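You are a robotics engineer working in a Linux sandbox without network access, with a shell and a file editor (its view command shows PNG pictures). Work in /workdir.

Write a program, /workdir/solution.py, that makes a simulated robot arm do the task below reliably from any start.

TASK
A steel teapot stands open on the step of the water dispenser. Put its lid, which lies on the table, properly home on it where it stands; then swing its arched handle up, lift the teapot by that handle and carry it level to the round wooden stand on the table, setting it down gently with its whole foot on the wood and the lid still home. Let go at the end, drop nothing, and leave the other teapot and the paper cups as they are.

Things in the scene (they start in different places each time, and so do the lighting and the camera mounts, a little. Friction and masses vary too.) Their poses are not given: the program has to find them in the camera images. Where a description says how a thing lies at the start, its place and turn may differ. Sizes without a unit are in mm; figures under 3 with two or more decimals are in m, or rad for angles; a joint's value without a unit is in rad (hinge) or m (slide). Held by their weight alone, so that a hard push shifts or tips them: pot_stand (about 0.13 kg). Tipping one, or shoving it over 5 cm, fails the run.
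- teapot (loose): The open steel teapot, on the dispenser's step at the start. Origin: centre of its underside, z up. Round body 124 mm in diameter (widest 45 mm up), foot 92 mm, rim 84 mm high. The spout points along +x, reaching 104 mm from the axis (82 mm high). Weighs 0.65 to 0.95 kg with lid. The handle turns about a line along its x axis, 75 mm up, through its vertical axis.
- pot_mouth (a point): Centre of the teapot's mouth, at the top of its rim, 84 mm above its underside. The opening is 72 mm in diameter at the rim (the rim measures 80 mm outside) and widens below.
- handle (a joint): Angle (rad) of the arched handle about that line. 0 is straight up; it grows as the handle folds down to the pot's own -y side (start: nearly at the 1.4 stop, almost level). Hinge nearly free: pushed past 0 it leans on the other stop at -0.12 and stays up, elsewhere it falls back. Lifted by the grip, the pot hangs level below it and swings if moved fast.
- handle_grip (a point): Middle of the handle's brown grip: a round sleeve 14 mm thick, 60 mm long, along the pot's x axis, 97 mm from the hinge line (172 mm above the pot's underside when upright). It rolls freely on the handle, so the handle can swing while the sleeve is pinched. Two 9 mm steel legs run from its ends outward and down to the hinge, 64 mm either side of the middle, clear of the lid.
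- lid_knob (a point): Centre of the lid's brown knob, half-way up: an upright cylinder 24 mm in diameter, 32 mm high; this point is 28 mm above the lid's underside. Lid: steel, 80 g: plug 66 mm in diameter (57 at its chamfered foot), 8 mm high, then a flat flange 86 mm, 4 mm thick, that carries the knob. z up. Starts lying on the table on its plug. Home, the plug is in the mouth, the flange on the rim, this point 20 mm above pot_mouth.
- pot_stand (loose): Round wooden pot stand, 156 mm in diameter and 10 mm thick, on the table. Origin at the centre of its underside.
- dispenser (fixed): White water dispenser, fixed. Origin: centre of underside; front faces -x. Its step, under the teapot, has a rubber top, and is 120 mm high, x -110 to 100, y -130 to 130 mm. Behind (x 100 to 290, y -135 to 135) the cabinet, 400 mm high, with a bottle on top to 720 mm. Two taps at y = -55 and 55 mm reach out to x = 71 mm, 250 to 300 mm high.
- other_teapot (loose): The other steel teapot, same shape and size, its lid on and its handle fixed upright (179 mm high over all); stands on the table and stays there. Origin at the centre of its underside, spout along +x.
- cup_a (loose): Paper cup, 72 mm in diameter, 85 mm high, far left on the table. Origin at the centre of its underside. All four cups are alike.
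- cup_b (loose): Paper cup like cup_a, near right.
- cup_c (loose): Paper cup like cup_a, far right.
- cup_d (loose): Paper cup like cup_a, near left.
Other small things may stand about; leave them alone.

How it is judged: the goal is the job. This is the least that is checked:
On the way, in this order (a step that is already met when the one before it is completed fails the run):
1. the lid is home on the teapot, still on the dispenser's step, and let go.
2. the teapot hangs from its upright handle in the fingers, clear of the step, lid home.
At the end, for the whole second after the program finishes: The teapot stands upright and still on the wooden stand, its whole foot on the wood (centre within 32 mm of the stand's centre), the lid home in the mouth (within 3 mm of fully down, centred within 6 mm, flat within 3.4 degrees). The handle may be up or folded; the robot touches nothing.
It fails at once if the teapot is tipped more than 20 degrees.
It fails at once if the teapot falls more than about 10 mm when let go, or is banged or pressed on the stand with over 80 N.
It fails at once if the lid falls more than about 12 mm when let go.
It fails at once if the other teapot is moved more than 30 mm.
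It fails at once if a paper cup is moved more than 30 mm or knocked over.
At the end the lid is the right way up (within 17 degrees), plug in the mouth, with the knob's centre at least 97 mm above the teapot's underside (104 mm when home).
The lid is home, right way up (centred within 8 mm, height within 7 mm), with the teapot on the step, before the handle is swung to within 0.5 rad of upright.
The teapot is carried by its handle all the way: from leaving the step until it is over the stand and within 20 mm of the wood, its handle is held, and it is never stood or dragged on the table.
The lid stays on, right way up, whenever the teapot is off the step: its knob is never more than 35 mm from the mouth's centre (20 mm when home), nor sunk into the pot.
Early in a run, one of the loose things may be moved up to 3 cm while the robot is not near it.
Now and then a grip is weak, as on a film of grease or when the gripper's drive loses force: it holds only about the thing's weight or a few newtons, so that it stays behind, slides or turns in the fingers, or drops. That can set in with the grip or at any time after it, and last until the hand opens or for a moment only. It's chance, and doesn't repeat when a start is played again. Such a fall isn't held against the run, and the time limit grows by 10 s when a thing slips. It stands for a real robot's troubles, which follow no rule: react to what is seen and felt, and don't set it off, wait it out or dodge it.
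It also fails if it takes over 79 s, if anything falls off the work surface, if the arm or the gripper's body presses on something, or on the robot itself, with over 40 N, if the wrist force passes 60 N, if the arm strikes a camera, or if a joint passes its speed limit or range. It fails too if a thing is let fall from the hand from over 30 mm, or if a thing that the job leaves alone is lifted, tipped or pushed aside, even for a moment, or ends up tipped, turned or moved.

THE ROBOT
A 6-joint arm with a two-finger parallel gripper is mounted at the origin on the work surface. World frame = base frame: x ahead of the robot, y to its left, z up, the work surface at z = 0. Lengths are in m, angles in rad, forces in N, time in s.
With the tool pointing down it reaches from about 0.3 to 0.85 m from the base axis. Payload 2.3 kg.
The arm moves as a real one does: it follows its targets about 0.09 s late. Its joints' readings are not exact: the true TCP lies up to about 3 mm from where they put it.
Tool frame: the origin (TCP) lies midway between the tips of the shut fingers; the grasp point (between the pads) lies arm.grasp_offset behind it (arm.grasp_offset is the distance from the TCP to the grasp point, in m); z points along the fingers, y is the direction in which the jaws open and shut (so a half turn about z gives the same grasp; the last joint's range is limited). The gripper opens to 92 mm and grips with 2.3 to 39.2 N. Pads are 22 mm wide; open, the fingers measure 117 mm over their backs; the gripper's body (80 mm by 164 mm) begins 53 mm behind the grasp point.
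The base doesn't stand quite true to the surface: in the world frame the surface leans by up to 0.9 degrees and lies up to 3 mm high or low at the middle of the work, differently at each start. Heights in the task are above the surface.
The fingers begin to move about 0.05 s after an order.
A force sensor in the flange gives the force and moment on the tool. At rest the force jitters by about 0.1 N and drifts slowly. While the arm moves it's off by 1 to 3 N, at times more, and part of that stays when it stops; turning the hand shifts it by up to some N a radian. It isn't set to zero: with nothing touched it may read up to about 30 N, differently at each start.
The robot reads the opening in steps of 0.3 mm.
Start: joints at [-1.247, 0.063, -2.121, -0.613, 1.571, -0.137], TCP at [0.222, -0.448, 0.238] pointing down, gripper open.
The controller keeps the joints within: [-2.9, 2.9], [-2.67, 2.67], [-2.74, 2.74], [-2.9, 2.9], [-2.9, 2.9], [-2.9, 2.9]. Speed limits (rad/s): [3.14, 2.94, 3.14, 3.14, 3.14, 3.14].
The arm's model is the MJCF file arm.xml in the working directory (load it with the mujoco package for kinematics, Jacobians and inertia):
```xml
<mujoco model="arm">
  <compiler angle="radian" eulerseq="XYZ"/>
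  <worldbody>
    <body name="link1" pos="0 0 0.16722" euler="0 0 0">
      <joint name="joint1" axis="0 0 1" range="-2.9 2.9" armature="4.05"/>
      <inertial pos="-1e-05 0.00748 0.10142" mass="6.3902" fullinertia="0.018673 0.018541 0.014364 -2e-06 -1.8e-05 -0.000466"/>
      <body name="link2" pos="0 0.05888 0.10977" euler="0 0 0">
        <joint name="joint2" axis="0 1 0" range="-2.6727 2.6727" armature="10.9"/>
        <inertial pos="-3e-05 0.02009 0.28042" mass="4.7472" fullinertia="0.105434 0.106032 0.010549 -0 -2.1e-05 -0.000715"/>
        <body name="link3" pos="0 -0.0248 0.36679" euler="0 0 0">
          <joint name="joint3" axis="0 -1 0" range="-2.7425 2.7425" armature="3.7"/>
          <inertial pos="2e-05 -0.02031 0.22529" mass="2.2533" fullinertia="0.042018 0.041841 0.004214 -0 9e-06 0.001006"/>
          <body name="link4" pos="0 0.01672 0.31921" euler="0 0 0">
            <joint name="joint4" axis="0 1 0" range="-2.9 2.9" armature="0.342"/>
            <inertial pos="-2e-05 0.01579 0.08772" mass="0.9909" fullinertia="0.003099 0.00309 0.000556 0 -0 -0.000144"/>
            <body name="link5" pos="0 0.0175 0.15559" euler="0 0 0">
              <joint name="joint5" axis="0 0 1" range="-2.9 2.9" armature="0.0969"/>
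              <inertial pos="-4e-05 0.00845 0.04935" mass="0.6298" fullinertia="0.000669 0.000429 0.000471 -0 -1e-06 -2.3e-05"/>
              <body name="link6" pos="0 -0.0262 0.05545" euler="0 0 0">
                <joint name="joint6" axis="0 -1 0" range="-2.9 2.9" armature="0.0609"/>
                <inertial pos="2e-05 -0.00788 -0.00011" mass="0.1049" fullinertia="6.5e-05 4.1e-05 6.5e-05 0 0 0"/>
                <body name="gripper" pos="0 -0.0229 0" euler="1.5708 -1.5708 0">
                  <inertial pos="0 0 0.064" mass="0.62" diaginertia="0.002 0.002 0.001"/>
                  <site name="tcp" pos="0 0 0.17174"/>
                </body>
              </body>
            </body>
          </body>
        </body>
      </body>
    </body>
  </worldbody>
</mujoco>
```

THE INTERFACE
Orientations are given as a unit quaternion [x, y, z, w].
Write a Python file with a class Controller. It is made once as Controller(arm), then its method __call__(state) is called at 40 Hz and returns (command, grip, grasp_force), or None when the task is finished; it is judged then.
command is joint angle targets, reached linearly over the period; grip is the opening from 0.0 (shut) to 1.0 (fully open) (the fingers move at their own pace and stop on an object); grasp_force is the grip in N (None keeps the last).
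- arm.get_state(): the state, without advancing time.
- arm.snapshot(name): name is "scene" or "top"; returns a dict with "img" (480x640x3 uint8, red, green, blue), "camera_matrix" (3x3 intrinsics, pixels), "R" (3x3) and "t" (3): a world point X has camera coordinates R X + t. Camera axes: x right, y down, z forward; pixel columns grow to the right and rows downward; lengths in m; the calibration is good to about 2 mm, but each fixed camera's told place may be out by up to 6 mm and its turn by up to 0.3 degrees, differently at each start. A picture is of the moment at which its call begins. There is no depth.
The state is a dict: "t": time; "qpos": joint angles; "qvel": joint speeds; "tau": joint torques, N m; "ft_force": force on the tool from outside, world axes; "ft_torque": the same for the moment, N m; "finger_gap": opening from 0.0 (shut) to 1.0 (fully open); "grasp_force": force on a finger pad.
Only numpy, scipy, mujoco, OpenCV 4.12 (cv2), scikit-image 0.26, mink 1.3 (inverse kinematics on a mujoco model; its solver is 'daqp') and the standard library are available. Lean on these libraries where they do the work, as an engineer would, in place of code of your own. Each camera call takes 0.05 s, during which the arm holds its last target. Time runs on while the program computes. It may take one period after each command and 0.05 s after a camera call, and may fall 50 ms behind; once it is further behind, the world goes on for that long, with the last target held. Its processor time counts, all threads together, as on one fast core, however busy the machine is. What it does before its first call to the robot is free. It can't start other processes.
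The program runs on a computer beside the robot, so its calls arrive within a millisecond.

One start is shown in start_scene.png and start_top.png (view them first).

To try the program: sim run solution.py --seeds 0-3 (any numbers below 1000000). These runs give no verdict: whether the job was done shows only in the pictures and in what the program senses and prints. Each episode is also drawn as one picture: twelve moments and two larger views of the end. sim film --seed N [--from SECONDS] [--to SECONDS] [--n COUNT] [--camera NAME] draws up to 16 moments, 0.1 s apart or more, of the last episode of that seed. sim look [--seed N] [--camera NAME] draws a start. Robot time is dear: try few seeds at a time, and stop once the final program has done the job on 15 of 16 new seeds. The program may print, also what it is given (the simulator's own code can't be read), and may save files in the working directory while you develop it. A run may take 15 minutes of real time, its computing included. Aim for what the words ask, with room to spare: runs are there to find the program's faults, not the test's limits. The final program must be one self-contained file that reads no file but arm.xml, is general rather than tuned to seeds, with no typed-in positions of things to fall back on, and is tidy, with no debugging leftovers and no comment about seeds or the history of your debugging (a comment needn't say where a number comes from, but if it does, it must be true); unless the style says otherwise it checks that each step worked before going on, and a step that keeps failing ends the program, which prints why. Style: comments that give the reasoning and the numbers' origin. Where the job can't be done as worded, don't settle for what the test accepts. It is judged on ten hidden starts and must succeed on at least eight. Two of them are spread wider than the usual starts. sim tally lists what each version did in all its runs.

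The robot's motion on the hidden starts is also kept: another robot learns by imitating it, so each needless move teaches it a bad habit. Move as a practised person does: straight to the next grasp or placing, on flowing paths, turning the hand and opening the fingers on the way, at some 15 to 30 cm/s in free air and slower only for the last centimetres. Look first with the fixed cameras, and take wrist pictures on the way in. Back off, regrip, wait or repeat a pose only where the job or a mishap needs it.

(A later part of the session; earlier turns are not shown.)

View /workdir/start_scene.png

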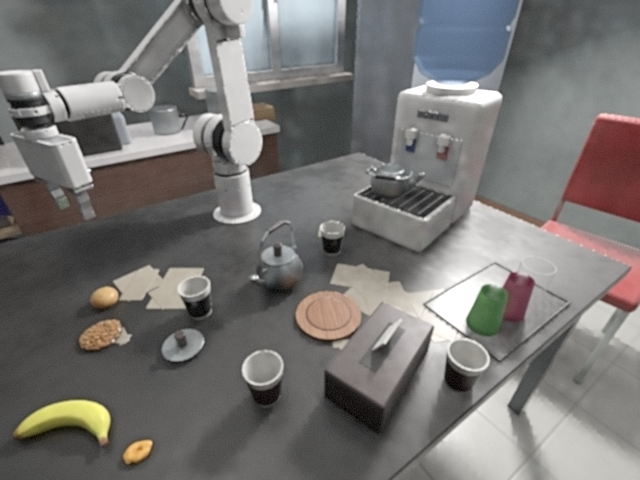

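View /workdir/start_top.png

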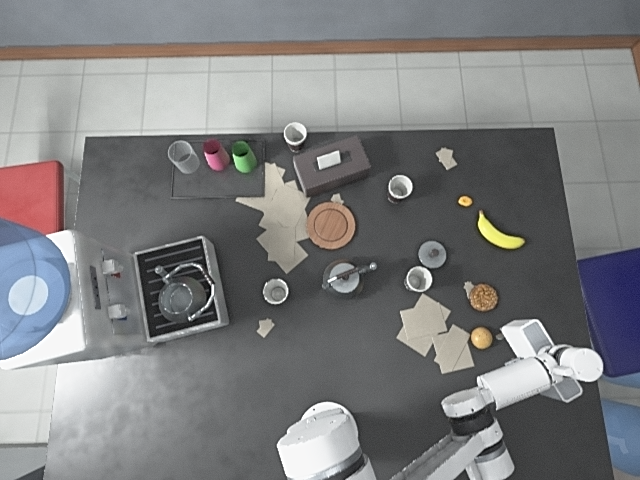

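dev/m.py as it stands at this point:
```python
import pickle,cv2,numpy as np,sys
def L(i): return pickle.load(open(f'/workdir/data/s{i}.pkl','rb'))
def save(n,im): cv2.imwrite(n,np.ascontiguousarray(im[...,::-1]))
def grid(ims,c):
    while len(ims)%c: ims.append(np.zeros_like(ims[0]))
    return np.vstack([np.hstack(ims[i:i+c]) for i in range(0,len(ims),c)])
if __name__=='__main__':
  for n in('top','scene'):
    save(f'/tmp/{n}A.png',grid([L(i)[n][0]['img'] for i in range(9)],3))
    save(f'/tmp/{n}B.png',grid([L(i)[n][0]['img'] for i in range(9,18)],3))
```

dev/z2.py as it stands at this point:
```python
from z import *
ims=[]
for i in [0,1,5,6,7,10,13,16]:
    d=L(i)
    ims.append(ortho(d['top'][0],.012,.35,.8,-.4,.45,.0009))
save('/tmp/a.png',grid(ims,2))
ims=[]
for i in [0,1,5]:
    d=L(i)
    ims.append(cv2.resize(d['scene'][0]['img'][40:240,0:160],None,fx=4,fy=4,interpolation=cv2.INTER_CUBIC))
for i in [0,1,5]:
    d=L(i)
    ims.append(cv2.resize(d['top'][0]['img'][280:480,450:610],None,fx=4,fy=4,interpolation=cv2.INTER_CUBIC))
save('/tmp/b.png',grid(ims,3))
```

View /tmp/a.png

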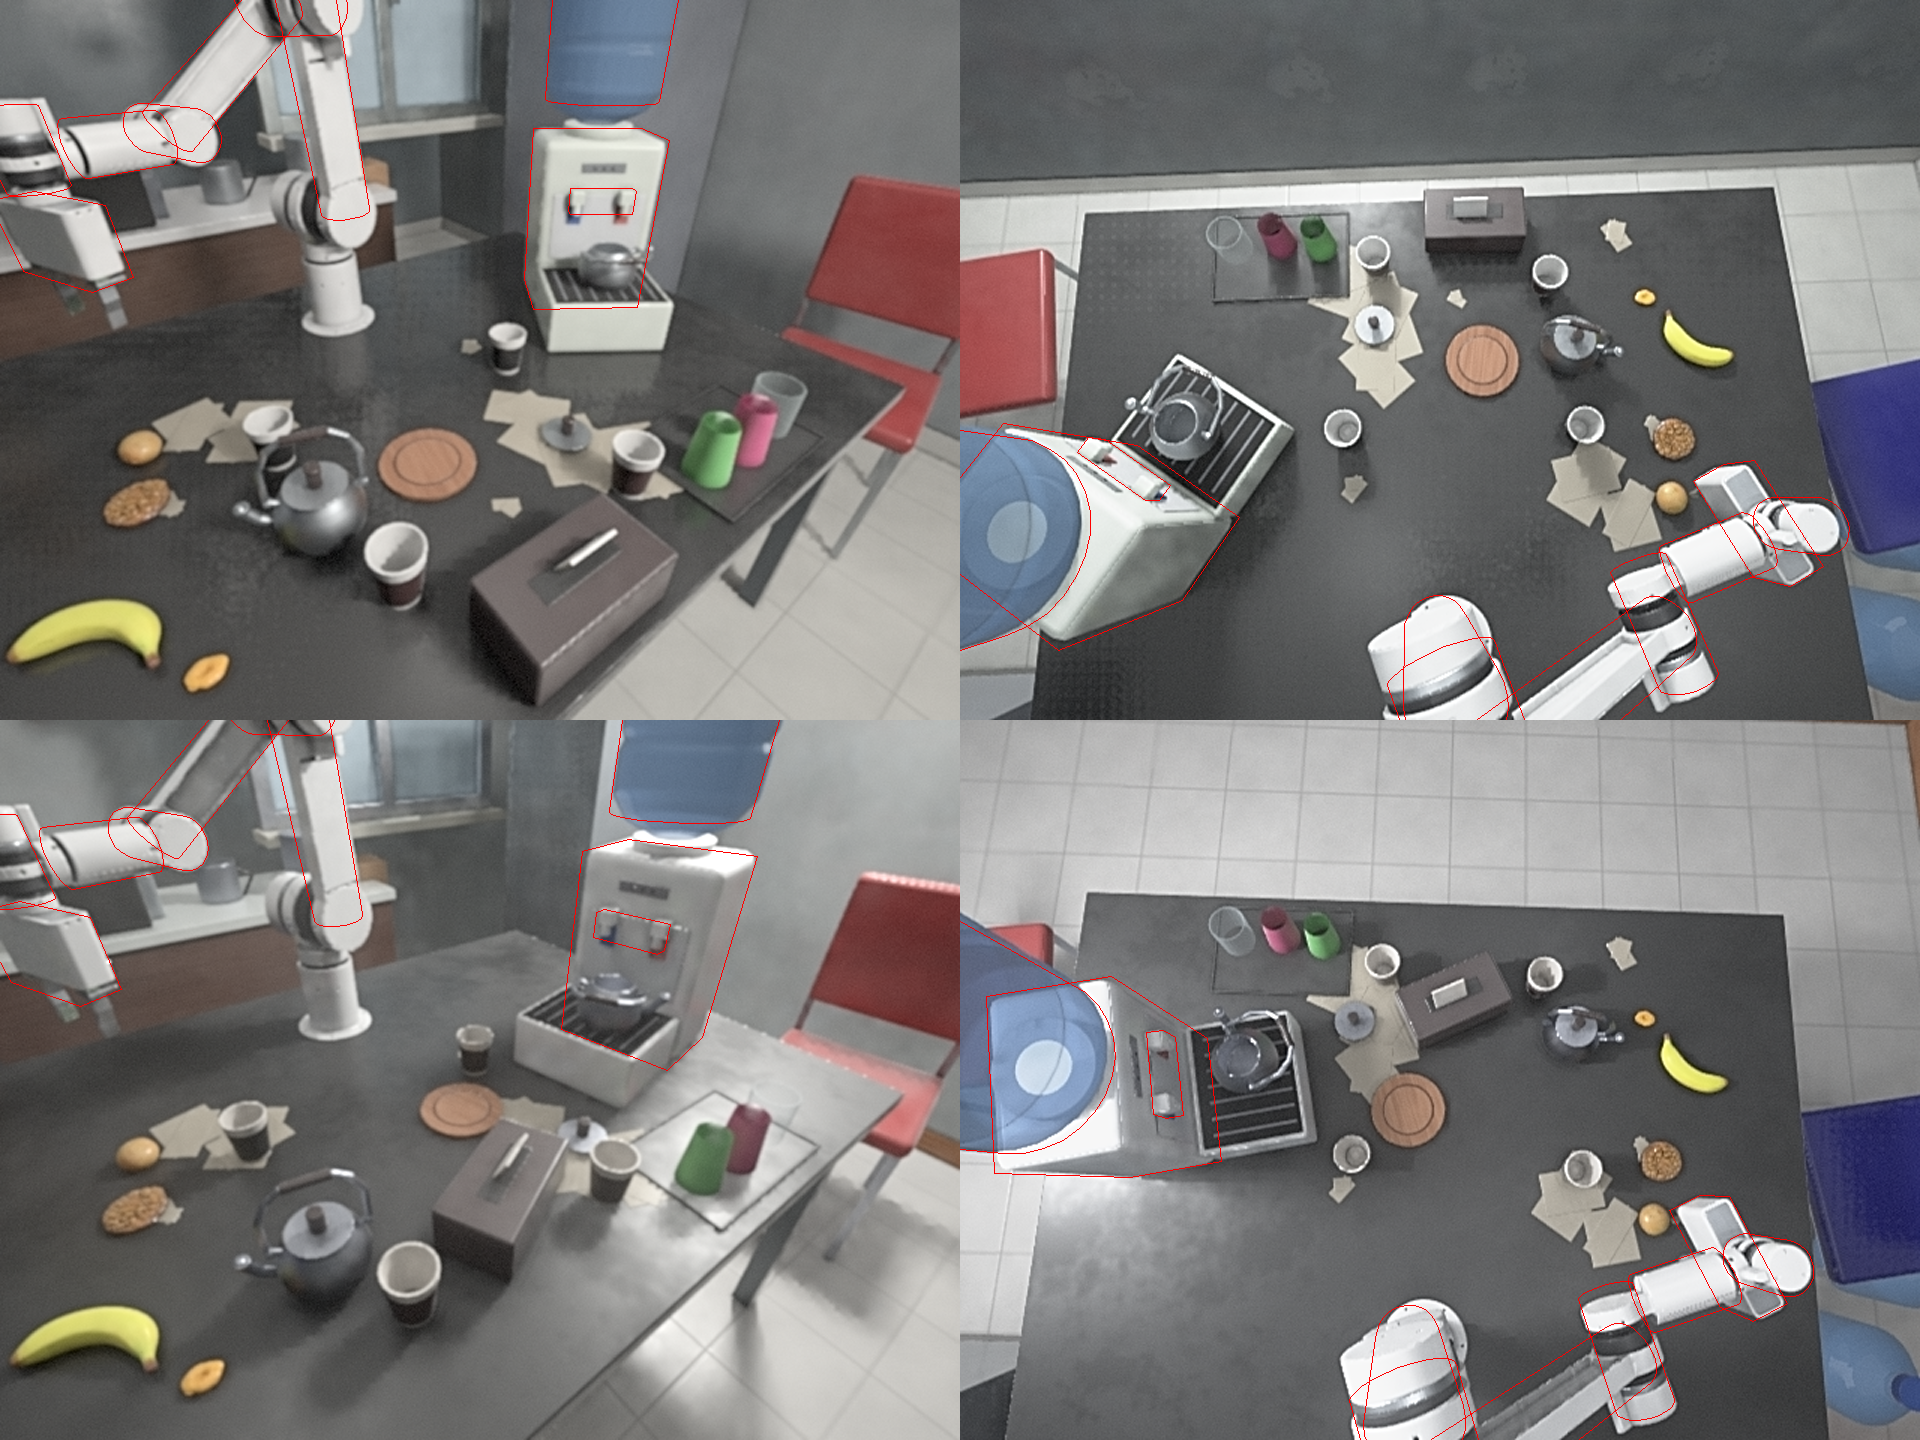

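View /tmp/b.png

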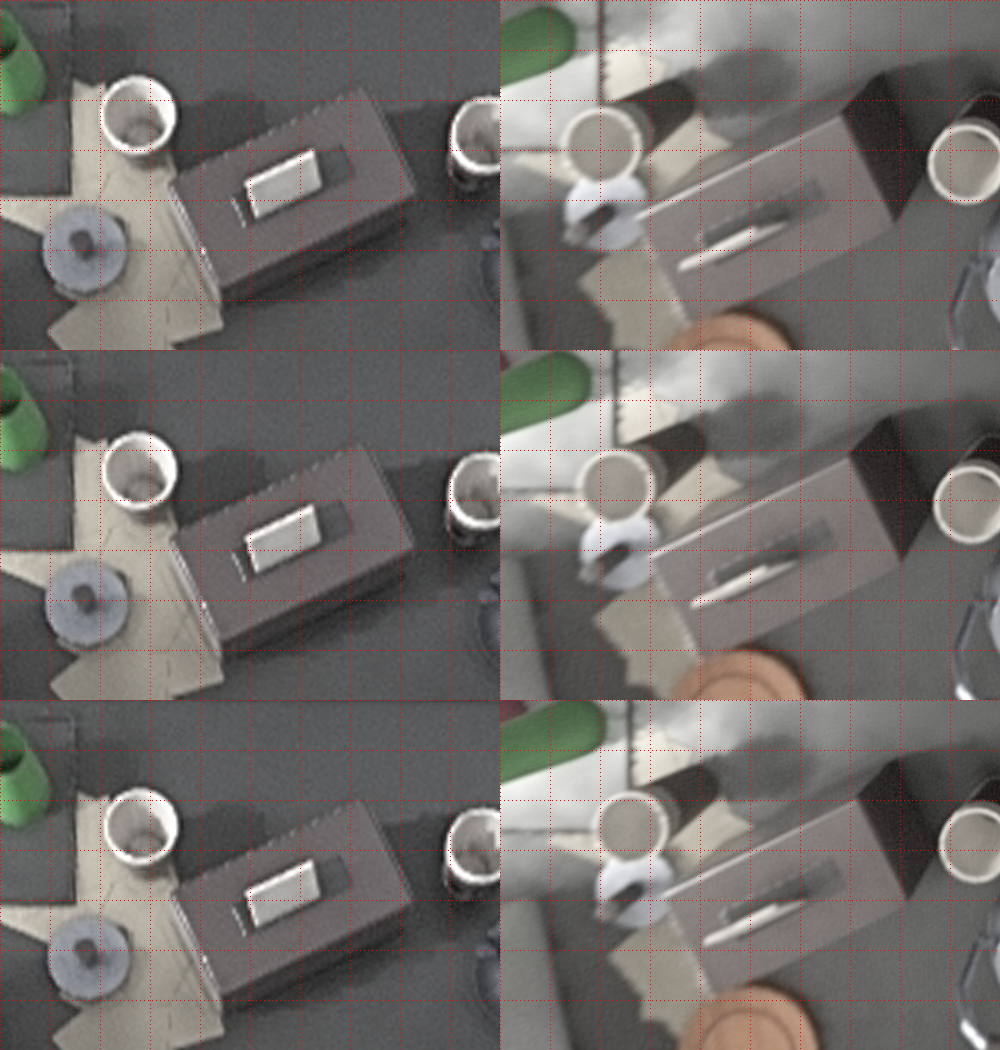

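```bash
cd /workdir/dev; cat > a_vision.py <<'E'
import itertools
from dataclasses import dataclass, replace

import cv2
import mink
import mujoco
import numpy as np
from scipy.interpolate import BSpline
from scipy.optimize import least_squares
from scipy.spatial.transform import Rotation
from skimage.feature import peak_local_max

cv2.setNumThreads(1)  # all threads' time is charged, so more of them gain nothing

# Sizes from the task sheet (m, rad).
STEP_Z = 0.120
STAND_Z = 0.010
RIM_Z = 0.084
PLUG_H = 0.008
FLANGE_Z = 0.012       # top of the lid's flange above the lid's underside
HINGE_Z = 0.075
HANDLE_R = 0.097
FOLDED, LEANING = 1.4, -0.12   # the handle's two stops
CUP_Z = 0.085
FULL_GAP = 0.092
BOX = np.array([0.205, 0.110, 0.088])   # the tissue box, measured in the pictures

UP = np.array([0.0, 0.0, 1.0])


class GiveUp(Exception):
    """A step cannot be done; the message says why."""


def rot_z(yaw):
    """Rotation matrix (or a stack of them) about the vertical."""
    c, s = np.cos(yaw), np.sin(yaw)
    o = np.zeros_like(c)
    return np.stack([c, -s, o, s, c, o, o, o, o + 1], -1).reshape(np.shape(yaw) + (3, 3))


def place(points, pose):
    """Points of a thing's own frame in the world; a thing's pose is (x, y, z, yaw)."""
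    return np.asarray(points) @ rot_z(pose[3]).T + pose[:3]


def wrap(angle):
    return (angle + np.pi) % (2 * np.pi) - np.pi


def grip_point(angle):
    """Middle of the handle's grip in the teapot's frame."""
    return np.array([0.0, -HANDLE_R * np.sin(angle), HINGE_Z + HANDLE_R * np.cos(angle)])


# ----------------------------------------------------------------------------------------
# Outlines: what each thing looks like, as 3-D curves along which the picture has contrast
# ----------------------------------------------------------------------------------------

@dataclass
class Curve:
    """kind: 'bright' or 'dark' inside (to the left of the tangent), 'edge' of either sign,
    or a bright 'ridge'. The picture is probed `reach` pixels to either side."""
    points: np.ndarray
    tangents: np.ndarray
    kind: str
    reach: float = 1.0
    weight: float = 1.0
    channel: str = "grey"
    contrast: float = 30.0   # grey levels that earn half the full score


def circle(radius, centre, kind, n=40, **options):
    a = np.arange(n) * 2 * np.pi / n
    ring = np.c_[np.cos(a), np.sin(a), 0 * a]
    return Curve(radius * ring + centre, np.cross(UP, ring), kind, **options)


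def polyline(corners, kind, spacing=0.006, **options):
    points, tangents = [], []
    for a, b in itertools.pairwise(np.asarray(corners, float)):
        length = np.linalg.norm(b - a)
        n = max(1, round(length / spacing))
        points.append(a + np.outer((np.arange(n) + 0.5) / n, b - a))
        tangents.append(np.tile((b - a) / length, (n, 1)))
    return Curve(np.vstack(points), np.vstack(tangents), kind, **options)


def rectangle(size, z, kind, **options):
    signs = [(1, 1), (-1, 1), (-1, -1), (1, -1), (1, 1)]
    return polyline([(i * size[0] / 2, j * size[1] / 2, z) for i, j in signs], kind, 0.008,
                    **options)


def lid_outline(z=0.0):
    """The flange's edge, and the knob's top, which is darker than the steel around it."""
    return [circle(0.043, (z + FLANGE_Z) * UP, "edge"),
            circle(0.012, (z + 0.040) * UP, "dark", n=12, weight=0.4)]


def pot_outline(angle, lidded):
    """The legs' bends and the ball at the spout's tip were measured in averaged pictures."""
    bends = [(0.064, 0.0), (0.064, 0.054), (0.050, 0.082), (0.030, HANDLE_R)]
    legs = [polyline([(side * x, -r * np.sin(angle), HINGE_Z + 0.002 + r * np.cos(angle))
                      for x, r in bends], "ridge", reach=2.6) for side in (1, -1)]
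    mouth = (lid_outline(RIM_Z - PLUG_H) if lidded
             else [circle(0.038, RIM_Z * UP, "ridge", reach=1.7)])
    return mouth + legs + [circle(0.063, 0.043 * UP, "edge", weight=0.5),
                           circle(0.0094, (0.092, 0, 0.081), "bright", n=12, weight=0.5)]


LID = lid_outline()
OPEN_POT = pot_outline(FOLDED, lidded=False)
LIDDED_TOP = lid_outline(RIM_Z - PLUG_H)
CUP = [circle(0.036, CUP_Z * UP, "bright"), circle(0.033, CUP_Z * UP, "ridge", reach=1.7)]
STAND = [circle(0.078, STAND_Z * UP, "bright", n=60, channel="red", reach=1.5, contrast=15)]
# The black mat inside the step's white border, measured in the pictures.
MAT = [rectangle((0.190, 0.238), STEP_Z, "dark", contrast=60)]
TISSUE_BOX = [rectangle(BOX, BOX[2], "bright", channel="red", reach=3, contrast=6),
              rectangle(BOX, BOX[2], "edge", contrast=15)]


class View:
    """One camera's picture, with the means to score outlines against it."""

    PLAN_CORNER = np.array([0.15, -0.70])   # the plan views cover what the arm can reach
    PLAN_SIZE = np.array([0.85, 1.40])

    def __init__(self, shot):
        self.K, self.R, self.t = shot["camera_matrix"], shot["R"], shot["t"]
        rgb = cv2.GaussianBlur(shot["img"].astype(np.float32), (0, 0), 0.6)
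        self.images = {"rgb": rgb, "grey": cv2.cvtColor(rgb, cv2.COLOR_RGB2GRAY),
                       "red": rgb[..., 0] - rgb[..., 1]}
        self.free = np.ones(rgb.shape[:2], np.float32)   # 0 where the robot is in the way

    @property
    def eye(self):
        return -self.R.T @ self.t

    def project(self, points):
        p = np.asarray(points) @ (self.K @ self.R).T + self.K @ self.t
        return p[..., :2] / p[..., 2:]

    def at_height(self, pixel, z):
        """The point at height z that is seen at a pixel."""
        ray = self.R.T @ np.linalg.solve(self.K, np.r_[pixel, 1.0])
        return self.eye + ray * (z - self.eye[2]) / ray[2]

    @staticmethod
    def sample(image, pixels):
        return cv2.remap(image, pixels.astype(np.float32), None, cv2.INTER_LINEAR,
                         borderMode=cv2.BORDER_REPLICATE)

    def score(self, outline, poses):
        """How well the picture shows an outline at each pose, up to 1. Contrast saturates,
        so that much faint evidence outweighs one glint on the steel."""
        poses = np.atleast_2d(poses)
        turn = rot_z(poses[:, 3]).transpose(0, 2, 1)
        total = 0.0
        for curve in outline:
            points = curve.points @ turn + poses[:, None, :3]
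            pixels = self.project(points)
            along = self.project(points + 0.001 * curve.tangents @ turn) - pixels
            along *= curve.reach / np.hypot(along[..., :1], along[..., 1:])
            inward = along[..., ::-1] * (1, -1)
            image = self.images["rgb" if curve.kind == "edge" else curve.channel]
            inside, outside = (self.sample(image, pixels + s * inward) for s in (1, -1))
            step = inside - outside
            if curve.kind == "edge":
                step = np.abs(step).max(-1)
            elif curve.kind == "dark":
                step = -step
            elif curve.kind == "ridge":
                step = self.sample(image, pixels) - (inside + outside) / 2 - np.abs(step) / 4
            evidence = step / (np.abs(step) + curve.contrast) * self.sample(self.free, pixels)
            total = total + curve.weight * evidence.mean(1)
        return total / sum(curve.weight for curve in outline)

    def search(self, curve, count, cell=0.003, yaws=(0.0,)):
        """The likeliest poses of a level curve anywhere on the table: the picture is
        rectified to the curve's height and its gradient correlated with the curve's normals."""
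        x0, y0 = self.PLAN_CORNER
        plane = np.array([[0, cell, x0], [cell, 0, y0], [0, 0, curve.points[0, 2]], [0, 0, 1]])
        warp = self.K @ np.c_[self.R, self.t] @ plane
        size = (self.PLAN_SIZE[::-1] / cell).astype(int)
        plan = cv2.warpPerspective(self.images[curve.channel], warp, size, None,
                                   cv2.INTER_LINEAR | cv2.WARP_INVERSE_MAP, cv2.BORDER_REPLICATE)
        slope = (cv2.Sobel(plan, -1, 0, 1) + 1j * cv2.Sobel(plan, -1, 1, 0)) / 4
        # Squaring a direction, written as a complex number, drops its sign.
        power = 2 if curve.kind == "edge" else 1
        field = (slope / (np.abs(slope) + curve.contrast / 2)) ** power
        half = int(np.linalg.norm(curve.points[:, :2], axis=1).max() / cell) + 1
        maps = []
        for yaw in yaws:
            cells = np.round(curve.points @ rot_z(yaw).T / cell).astype(int) + half
            normals = 1j * np.exp(1j * yaw) * (curve.tangents[:, 0] + 1j * curve.tangents[:, 1])
            kernel = np.zeros((2 * half + 1, 2 * half + 1), np.complex64)
            kernel[cells[:, 0], cells[:, 1]] = (-normals if curve.kind == "dark" else normals) ** power
            maps.append(cv2.filter2D(field.real, -1, kernel.real)
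                        + cv2.filter2D(field.imag, -1, kernel.imag))
        maps = np.array(maps)
        peaks = peak_local_max(maps.max(0), min_distance=int(0.03 / cell), num_peaks=count,
                               threshold_rel=0.2)
        return [np.array([x0 + i * cell, y0 + j * cell, 0.0, yaws[maps[:, i, j].argmax()]])
                for i, j in peaks]

    def fit(self, outline, pose, span=0.0, turn=0.0):
        """The best pose within about `span` (level) and `turn` of a guess, and its score."""
        def score(poses):
            return self.score(outline, poses)
        if span:
            poses = around(pose, span)
            pose = poses[score(poses).argmax()]
        return climb(score, pose, (0.0015, 0.0015, 0, turn))


def around(pose, span, cell=0.003):
    """A level grid of poses about a pose."""
    ticks = cell * np.arange(-round(span / cell), round(span / cell) + 1)
    return pose + np.array([(x, y, 0, 0) for x in ticks for y in ticks])


def climb(score, start, steps, halvings=3):
    """Pattern search for a maximum; `score` takes a whole batch of candidates at once."""
    moves = np.array(list(itertools.product(*[(0, -s, s) if s else (0,) for s in steps])))
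    best = np.array(start, float)
    for _ in range(halvings + 1):
        for _ in range(4):
            scores = score(best + moves)
            best = best + moves[scores.argmax()]
            if scores.argmax() == 0:
                break
        moves = moves / 2
    return best, scores.max()


def find_round(top, scene, outline, avoid=(), candidates=6):
    """Round things of one kind, as (score, pose), best first. Lids and cups are much alike
    from above; the scene camera agrees only if the height is right too."""
    found = []
    for guess in top.search(outline[0], candidates):
        if all(np.linalg.norm(guess[:2] - other[:2]) > 0.05 for other in avoid):
            pose, above = top.fit(outline, guess)
            aside = scene.score(outline, around(pose, 0.018)).max()
            found.append((above + aside, pose))
    return sorted(found, key=lambda entry: -entry[0])


def find_dispenser(top, scene):
    """Pose of the middle of the step, +x toward the cabinet."""
    guess, = top.search(MAT[0], 1, cell=0.006, yaws=np.arange(0, np.pi, np.pi / 30))
    pose, quality = top.fit(MAT, guess, span=0.006, turn=0.02)
    if quality < 0.35:
        raise GiveUp("the dispenser's step is not to be seen")

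    def blue_of_bottle(candidate):
        pixels = scene.project(place([(0.2, 0, z) for z in (0.46, 0.49, 0.52)], candidate))
        colour = scene.sample(scene.images["rgb"], pixels[None])[0]
        return np.mean(colour[:, 2] - colour[:, 0])
    # The mat is the same after a half turn; the blue bottle tells which end is the back.
    return max((pose, pose + (0, 0, 0, np.pi)), key=blue_of_bottle)


def find_pot(view, outline, guess, span):
    """Pose and score of a teapot near a guess: the round parts give a few likely centres,
    and the handle and spout choose among them and give the yaw."""
    round_parts = [c for c in outline if np.allclose(c.points.mean(0)[:2], 0, atol=1e-3)]
    centres = around(guess, span)
    likely = centres[np.argsort(-view.score(round_parts, centres))[:6]]
    poses = np.array([(*c[:3], yaw) for c in likely for yaw in np.arange(0, 2 * np.pi, 0.06)])
    return view.fit(outline, poses[view.score(outline, poses).argmax()], turn=0.03)


def find_box(top, scene):
    """Pose of the tissue box, which is redder than the table, and its score."""
    guesses = top.search(replace(TISSUE_BOX[0], contrast=12), 4, cell=0.008,
                         yaws=np.arange(0, np.pi, np.pi / 20))
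    def both(poses):
        return top.score(TISSUE_BOX, poses) + scene.score(TISSUE_BOX[:1], poses)
    return max((climb(both, g, (0.006, 0.006, 0, 0.05), 1) for g in guesses), key=lambda f: f[1])
E
cat > t5.py <<'E'
from m import *
from a_vision import *
import time
np.set_printoptions(suppress=True,precision=3,linewidth=200)
ims=[];ims2=[]
for i in range(20):
    d=L(i);t=[time.time()];T=View(d['top'][0]);S=View(d['scene'][0]);t.append(time.time())
    disp=find_dispenser(T,S);t.append(time.time())
    pot,q=find_pot(T,OPEN_POT,disp+[0,0,.12,0],.08);t.append(time.time())
    st=find_round(T,S,STAND,candidates=3);cups=find_round(T,S,CUP,[pot],8);t.append(time.time())
    cp=[c for s,c in cups[:4]]
    ot=find_round(T,S,LIDDED_TOP,cp+[pot],10);lid=find_round(T,S,LID,cp+[pot],10);t.append(time.time())
    box,bq=find_box(T,S);t.append(time.time())
    f=lambda l:np.array([s for s,_ in l])
    print(i,'pot %.2f'%q,'st',f(st)[:2],'cups',f(cups)[:6],'ot',f(ot)[:2],'lid',f(lid)[:2],'box %.2f'%bq,np.diff(t).round(2))
    for v,o in((T,ims),(S,ims2)):
      im=d['top' if v is T else 'scene'][0]['img'].copy()
      for ol,p,col in[(MAT,disp,(255,0,0)),(OPEN_POT,pot,(255,0,0)),(STAND,st[0][1],(0,0,255)),(LIDDED_TOP,ot[0][1],(255,255,0)),(LID,lid[0][1],(0,255,0)),(TISSUE_BOX,box,(0,255,255))]+[(CUP,c,(255,0,255)) for c in cp]:
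        for c in ol:
            u=v.project(place(c.points,p)).round().astype(int).clip(0,479+160);im[u[:,1].clip(0,479),u[:,0]]=col
      o.append(im[100:360,70:500] if v is T else im[130:450,120:550])
save('/tmp/a.png',grid(ims,4));save('/tmp/b.png',grid(ims2,4))
E
OMP_NUM_THREADS=1 python t5.py
```

View /tmp/a.png

```text
0 pot 0.61 st [1.113 0.287] cups [1.145 1.078 1.064 0.947 0.325 0.297] ot [1.039 0.814] lid [1.238 0.822] box 0.75 [0.01 0.59 0.08 0.22 0.23 0.3 ]
1 pot 0.53 st [1.191 0.306] cups [1.18  1.121 1.049 1.025 0.438 0.352] ot [0.955 0.81 ] lid [1.111 0.836] box 0.42 [0.01 0.58 0.08 0.21 0.24 0.29]
2 pot 0.65 st [1.086 0.304] cups [1.248 1.131 1.117 1.102 0.442 0.304] ot [0.971 0.74 ] lid [1.146 0.822] box 0.72 [0.01 0.56 0.08 0.21 0.22 0.29]
3 pot 0.61 st [1.105 0.311] cups [1.232 1.221 1.16  1.054 0.421 0.345] ot [0.978 0.866] lid [1.088 0.85 ] box 0.72 [0.01 0.56 0.12 0.21 0.22 0.29]
4 pot 0.66 st [1.117 0.311] cups [1.208 1.143 1.117 1.091 0.39  0.299] ot [0.927 0.757] lid [1.236 0.882] box 0.73 [0.01 0.57 0.08 0.22 0.22 0.29]
5 pot 0.73 st [1.092 0.279] cups [1.292 1.147 1.12  0.995 0.391 0.307] ot [0.917 0.765] lid [1.058 0.791] box 0.78 [0.01 0.57 0.09 0.21 0.22 0.29]
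6 pot 0.61 st [1.051 0.279] cups [1.108 1.085 1.031 0.982 0.437 0.369] ot [1.097 0.816] lid [1.375 0.837] box 0.70 [0.07 0.56 0.16 0.2  0.22 0.3 ]
7 pot 0.61 st [1.062 0.314] cups [1.256 1.159 1.039 1.005 0.462 0.403] ot [1.047 0.698] lid [0.824 0.803] box 0.67 [0.01 0.56 0.07 0.21 0.23 0.29]
8 pot 0.55 st [1.095 0.297] cups [1.264 1.139 1.031 0.957 0.422 0.35 ] ot [1.041 0.863] lid [1.276 0.871] box 0.57 [0.01 0.55 0.07 0.21 0.23 0.29]
9 pot 0.73 st [1.09  0.316] cups [1.248 1.2   1.181 1.117 0.382 0.266] ot [0.986 0.769] lid [1.309 0.841] box 0.91 [0.01 0.55 0.08 0.21 0.22 0.29]
10 pot 0.50 st [1.054 0.269] cups [1.278 1.098 1.028 0.872 0.413 0.231] ot [1.09  0.702] lid [0.877 0.821] box 0.60 [0.01 0.56 0.1  0.21 0.22 0.3 ]
11 pot 0.64 st [1.039 0.308] cups [1.249 1.2   1.145 1.129 0.394 0.373] ot [1.05  0.859] lid [1.307 0.865] box 0.77 [0.01 0.56 0.08 0.21 0.23 0.29]
12 pot 0.71 st [1.123 0.31 ] cups [1.253 1.165 1.154 1.14  0.467 0.36 ] ot [1.105 1.005] lid [1.234 0.901] box 0.94 [0.01 0.56 0.08 0.21 0.22 0.29]
13 pot 0.74 st [1.041 0.301] cups [1.259 1.176 1.091 1.    0.364 0.336] ot [1.074 0.798] lid [1.177 0.803] box 0.67 [0.01 0.57 0.08 0.21 0.22 0.29]
14 pot 0.73 st [0.984 0.267] cups [1.21  1.141 1.053 0.936 0.373 0.349] ot [1.016 0.805] lid [1.174 0.839] box 0.72 [0.01 0.55 0.1  0.21 0.22 0.28]
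15 pot 0.71 st [1.122 0.246] cups [1.297 1.226 1.164 1.045 0.364 0.326] ot [1.11  0.936] lid [1.131 0.916] box 0.67 [0.01 0.56 0.07 0.2  0.22 0.29]
16 pot 0.68 st [1.155 0.255] cups [1.223 1.144 1.11  1.046 0.335 0.326] ot [1.016 0.904] lid [1.09  0.818] box 0.73 [0.01 0.55 0.08 0.21 0.22 0.29]
17 pot 0.55 st [1.049 0.301] cups [1.25  1.181 1.067 0.738 0.451 0.319] ot [1.037 0.684] lid [1.203 0.825] box 0.65 [0.01 0.56 0.07 0.21 0.23 0.29]
18 pot 0.57 st [1.094 0.278] cups [1.207 1.176 1.101 1.001 0.376 0.374] ot [1.044 0.744] lid [1.157 0.824] box 0.83 [0.01 0.56 0.08 0.21 0.22 0.28]
19 pot 0.67 st [1.167 0.294] cups [1.299 1.226 1.146 1.128 0.36  0.262] ot [1.006 0.834] lid [1.206 0.78 ] box 0.65 [0.01 0.55 0.07 0.2  0.22 0.28]
```

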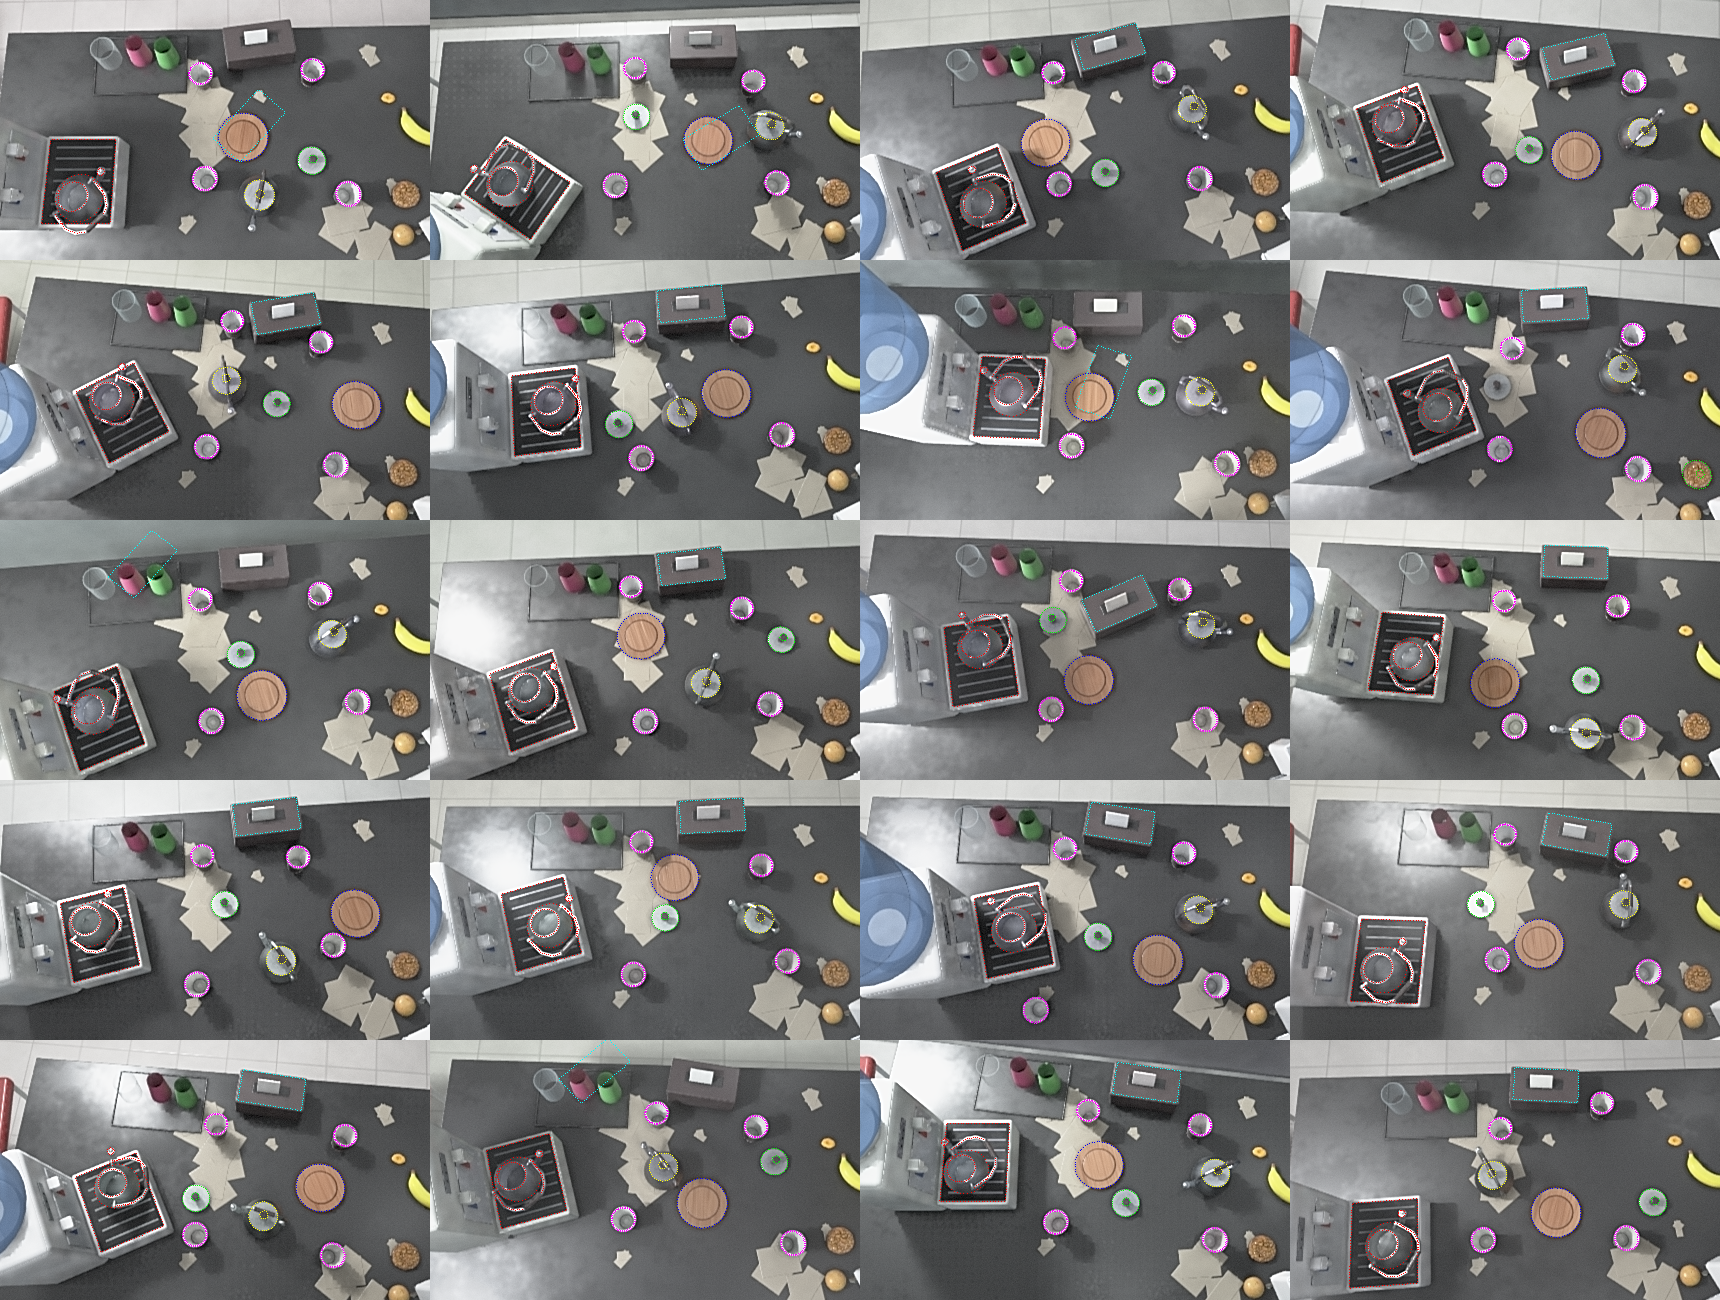

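```bash
cd /workdir/dev; python - <<'E'
import re
s=open('a_vision.py').read()
a=s.index("        maps = []\n");b=s.index("        peaks = peak_local_max")
s=s[:a]+'''        kernels = np.zeros((len(yaws), 2 * half + 1, 2 * half + 1), np.complex64)
        normals = (-1j if curve.kind == "dark" else 1j) * (curve.tangents[:, :2] @ (1, 1j))
        for kernel, yaw in zip(kernels, yaws):
            cells = half - np.round(curve.points @ rot_z(yaw).T / cell).astype(int)
            kernel[cells[:, 0], cells[:, 1]] = np.conj(normals * np.exp(1j * yaw)) ** power
        maps = fftconvolve(field[None], kernels, axes=(1, 2)).real[:, half:-half, half:-half]
'''+s[b:]
s=s.replace("from scipy.spatial","from scipy.signal import fftconvolve\nfrom scipy.spatial")
s=s.replace('''        self.images = {"rgb": rgb, "grey": cv2.cvtColor(rgb, cv2.COLOR_RGB2GRAY),
                       "red": rgb[..., 0] - rgb[..., 1]}
''','''        r, g, b = cv2.split(cv2.blur(rgb, (3, 3)))
        # Mauve: a little redder than grey, without the yellow of wood or paper.
        mauve = np.clip(r - g, 0, 8) * ((r - g < 25) & (g - b < 5) & (b < r + 2))
        self.images = {"rgb": rgb, "grey": cv2.cvtColor(rgb, cv2.COLOR_RGB2GRAY),
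                       "red": r - g, "mauve": cv2.blur(mauve, (3, 3))}
''')
s=s.replace('channel="red", reach=3, contrast=6','channel="mauve", reach=3, contrast=4')
s=s.replace('replace(TISSUE_BOX[0], contrast=12), 4','TISSUE_BOX[0], 3').replace('dataclass, replace','dataclass')
s=s.replace('''            found.append((above + aside, pose))
''','''            found.append((above + aside - tint(top, outline, pose), pose))
''').replace('''def find_round(''','''def tint(view, outline, pose):
    """A penalty for colour inside an outline that is meant to be steel or white."""
    if outline[0].channel != "grey":
        return 0.0
    pixels = view.project(place(outline[0].points * (0.65, 0.65, 1), pose))
    return np.clip(np.ptp(view.sample(view.images["rgb"], pixels[None])[0].mean(0)) / 40 - 0.6, 0, 1)


def find_round(''')
open('a_vision.py','w').write(s)
E
OMP_NUM_THREADS=1 python t5.py
```

View /tmp/a.png

```text
0 pot 0.61 st [1.085 0.287] cups [1.145 1.078 1.064 0.947 0.325 0.254] ot [1.039 0.814] lid [1.238 0.769] box 0.74 [0.1  0.28 0.09 0.07 0.07 0.03]
1 pot 0.53 st [1.164 0.3  ] cups [1.18  1.121 1.049 1.025 0.352 0.345] ot [0.955 0.81 ] lid [1.111 0.836] box 0.61 [0.01 0.14 0.07 0.07 0.07 0.03]
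2 pot 0.65 st [1.056 0.303] cups [1.248 1.131 1.117 1.102 0.304 0.221] ot [0.971 0.74 ] lid [1.146 0.752] box 0.93 [0.01 0.06 0.09 0.07 0.07 0.03]
3 pot 0.61 st [1.075 0.299] cups [1.232 1.221 1.16  1.054 0.345 0.31 ] ot [0.978 0.866] lid [1.088 0.85 ] box 0.95 [0.01 0.06 0.07 0.07 0.07 0.03]
4 pot 0.66 st [1.091 0.306] cups [1.208 1.143 1.117 1.091 0.39  0.299] ot [0.927 0.757] lid [1.236 0.728] box 0.89 [0.01 0.06 0.07 0.07 0.07 0.03]
5 pot 0.73 st [1.063 0.28 ] cups [1.292 1.147 1.12  0.995 0.307 0.284] ot [0.917 0.765] lid [1.058 0.751] box 0.86 [0.01 0.06 0.07 0.07 0.07 0.03]
6 pot 0.61 st [1.022 0.275] cups [1.108 1.085 1.031 0.982 0.369 0.31 ] ot [1.097 0.816] lid [1.375 0.74 ] box 0.67 [0.01 0.07 0.06 0.07 0.07 0.03]
7 pot 0.61 st [1.033 0.303] cups [1.256 1.159 1.039 1.005 0.403 0.283] ot [1.047 0.675] lid [0.803 0.692] box 0.88 [0.01 0.06 0.07 0.07 0.08 0.03]
8 pot 0.55 st [1.067 0.295] cups [1.264 1.139 1.031 0.957 0.35  0.198] ot [1.041 0.863] lid [1.276 0.848] box 0.54 [0.01 0.05 0.07 0.07 0.07 0.03]
9 pot 0.73 st [1.06  0.314] cups [1.248 1.2   1.181 1.117 0.382 0.266] ot [0.986 0.769] lid [1.309 0.784] box 1.04 [0.01 0.07 0.07 0.07 0.07 0.03]
10 pot 0.50 st [1.024 0.27 ] cups [1.278 1.098 1.028 0.872 0.231 0.231] ot [1.09  0.702] lid [0.877 0.724] box 0.91 [0.01 0.04 0.07 0.07 0.07 0.04]
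11 pot 0.64 st [1.01  0.305] cups [1.249 1.2   1.145 1.129 0.373 0.248] ot [1.05  0.859] lid [1.307 0.865] box 0.83 [0.01 0.08 0.07 0.07 0.08 0.03]
12 pot 0.71 st [1.096 0.313] cups [1.253 1.165 1.154 1.14  0.467 0.279] ot [1.105 1.005] lid [1.234 0.901] box 1.05 [0.01 0.06 0.07 0.07 0.07 0.03]
13 pot 0.74 st [1.012 0.295] cups [1.259 1.176 1.091 1.    0.364 0.253] ot [1.074 0.798] lid [1.177 0.797] box 0.90 [0.01 0.04 0.07 0.07 0.07 0.03]
14 pot 0.73 st [0.959 0.265] cups [1.21  1.141 1.053 0.936 0.349 0.304] ot [1.016 0.805] lid [1.174 0.746] box 0.94 [0.01 0.07 0.09 0.07 0.07 0.03]
15 pot 0.71 st [1.093 0.238] cups [1.297 1.226 1.164 1.045 0.326 0.273] ot [1.11  0.936] lid [1.131 0.916] box 0.78 [0.01 0.06 0.07 0.07 0.07 0.03]
16 pot 0.68 st [1.13  0.252] cups [1.223 1.144 1.11  1.046 0.335 0.284] ot [1.016 0.904] lid [1.09  0.818] box 0.90 [0.01 0.04 0.07 0.07 0.07 0.04]
17 pot 0.55 st [1.019 0.3  ] cups [1.25  1.181 1.067 0.738 0.319 0.224] ot [1.037 0.684] lid [1.203 0.728] box 0.41 [0.01 0.06 0.07 0.07 0.07 0.03]
18 pot 0.57 st [1.064 0.274] cups [1.207 1.176 1.101 1.001 0.376 0.256] ot [1.044 0.744] lid [1.157 0.813] box 0.94 [0.01 0.08 0.07 0.07 0.07 0.03]
19 pot 0.67 st [1.139 0.289] cups [1.299 1.226 1.146 1.128 0.36  0.262] ot [1.006 0.834] lid [1.206 0.78 ] box 0.84 [0.01 0.04 0.07 0.07 0.07 0.04]
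```

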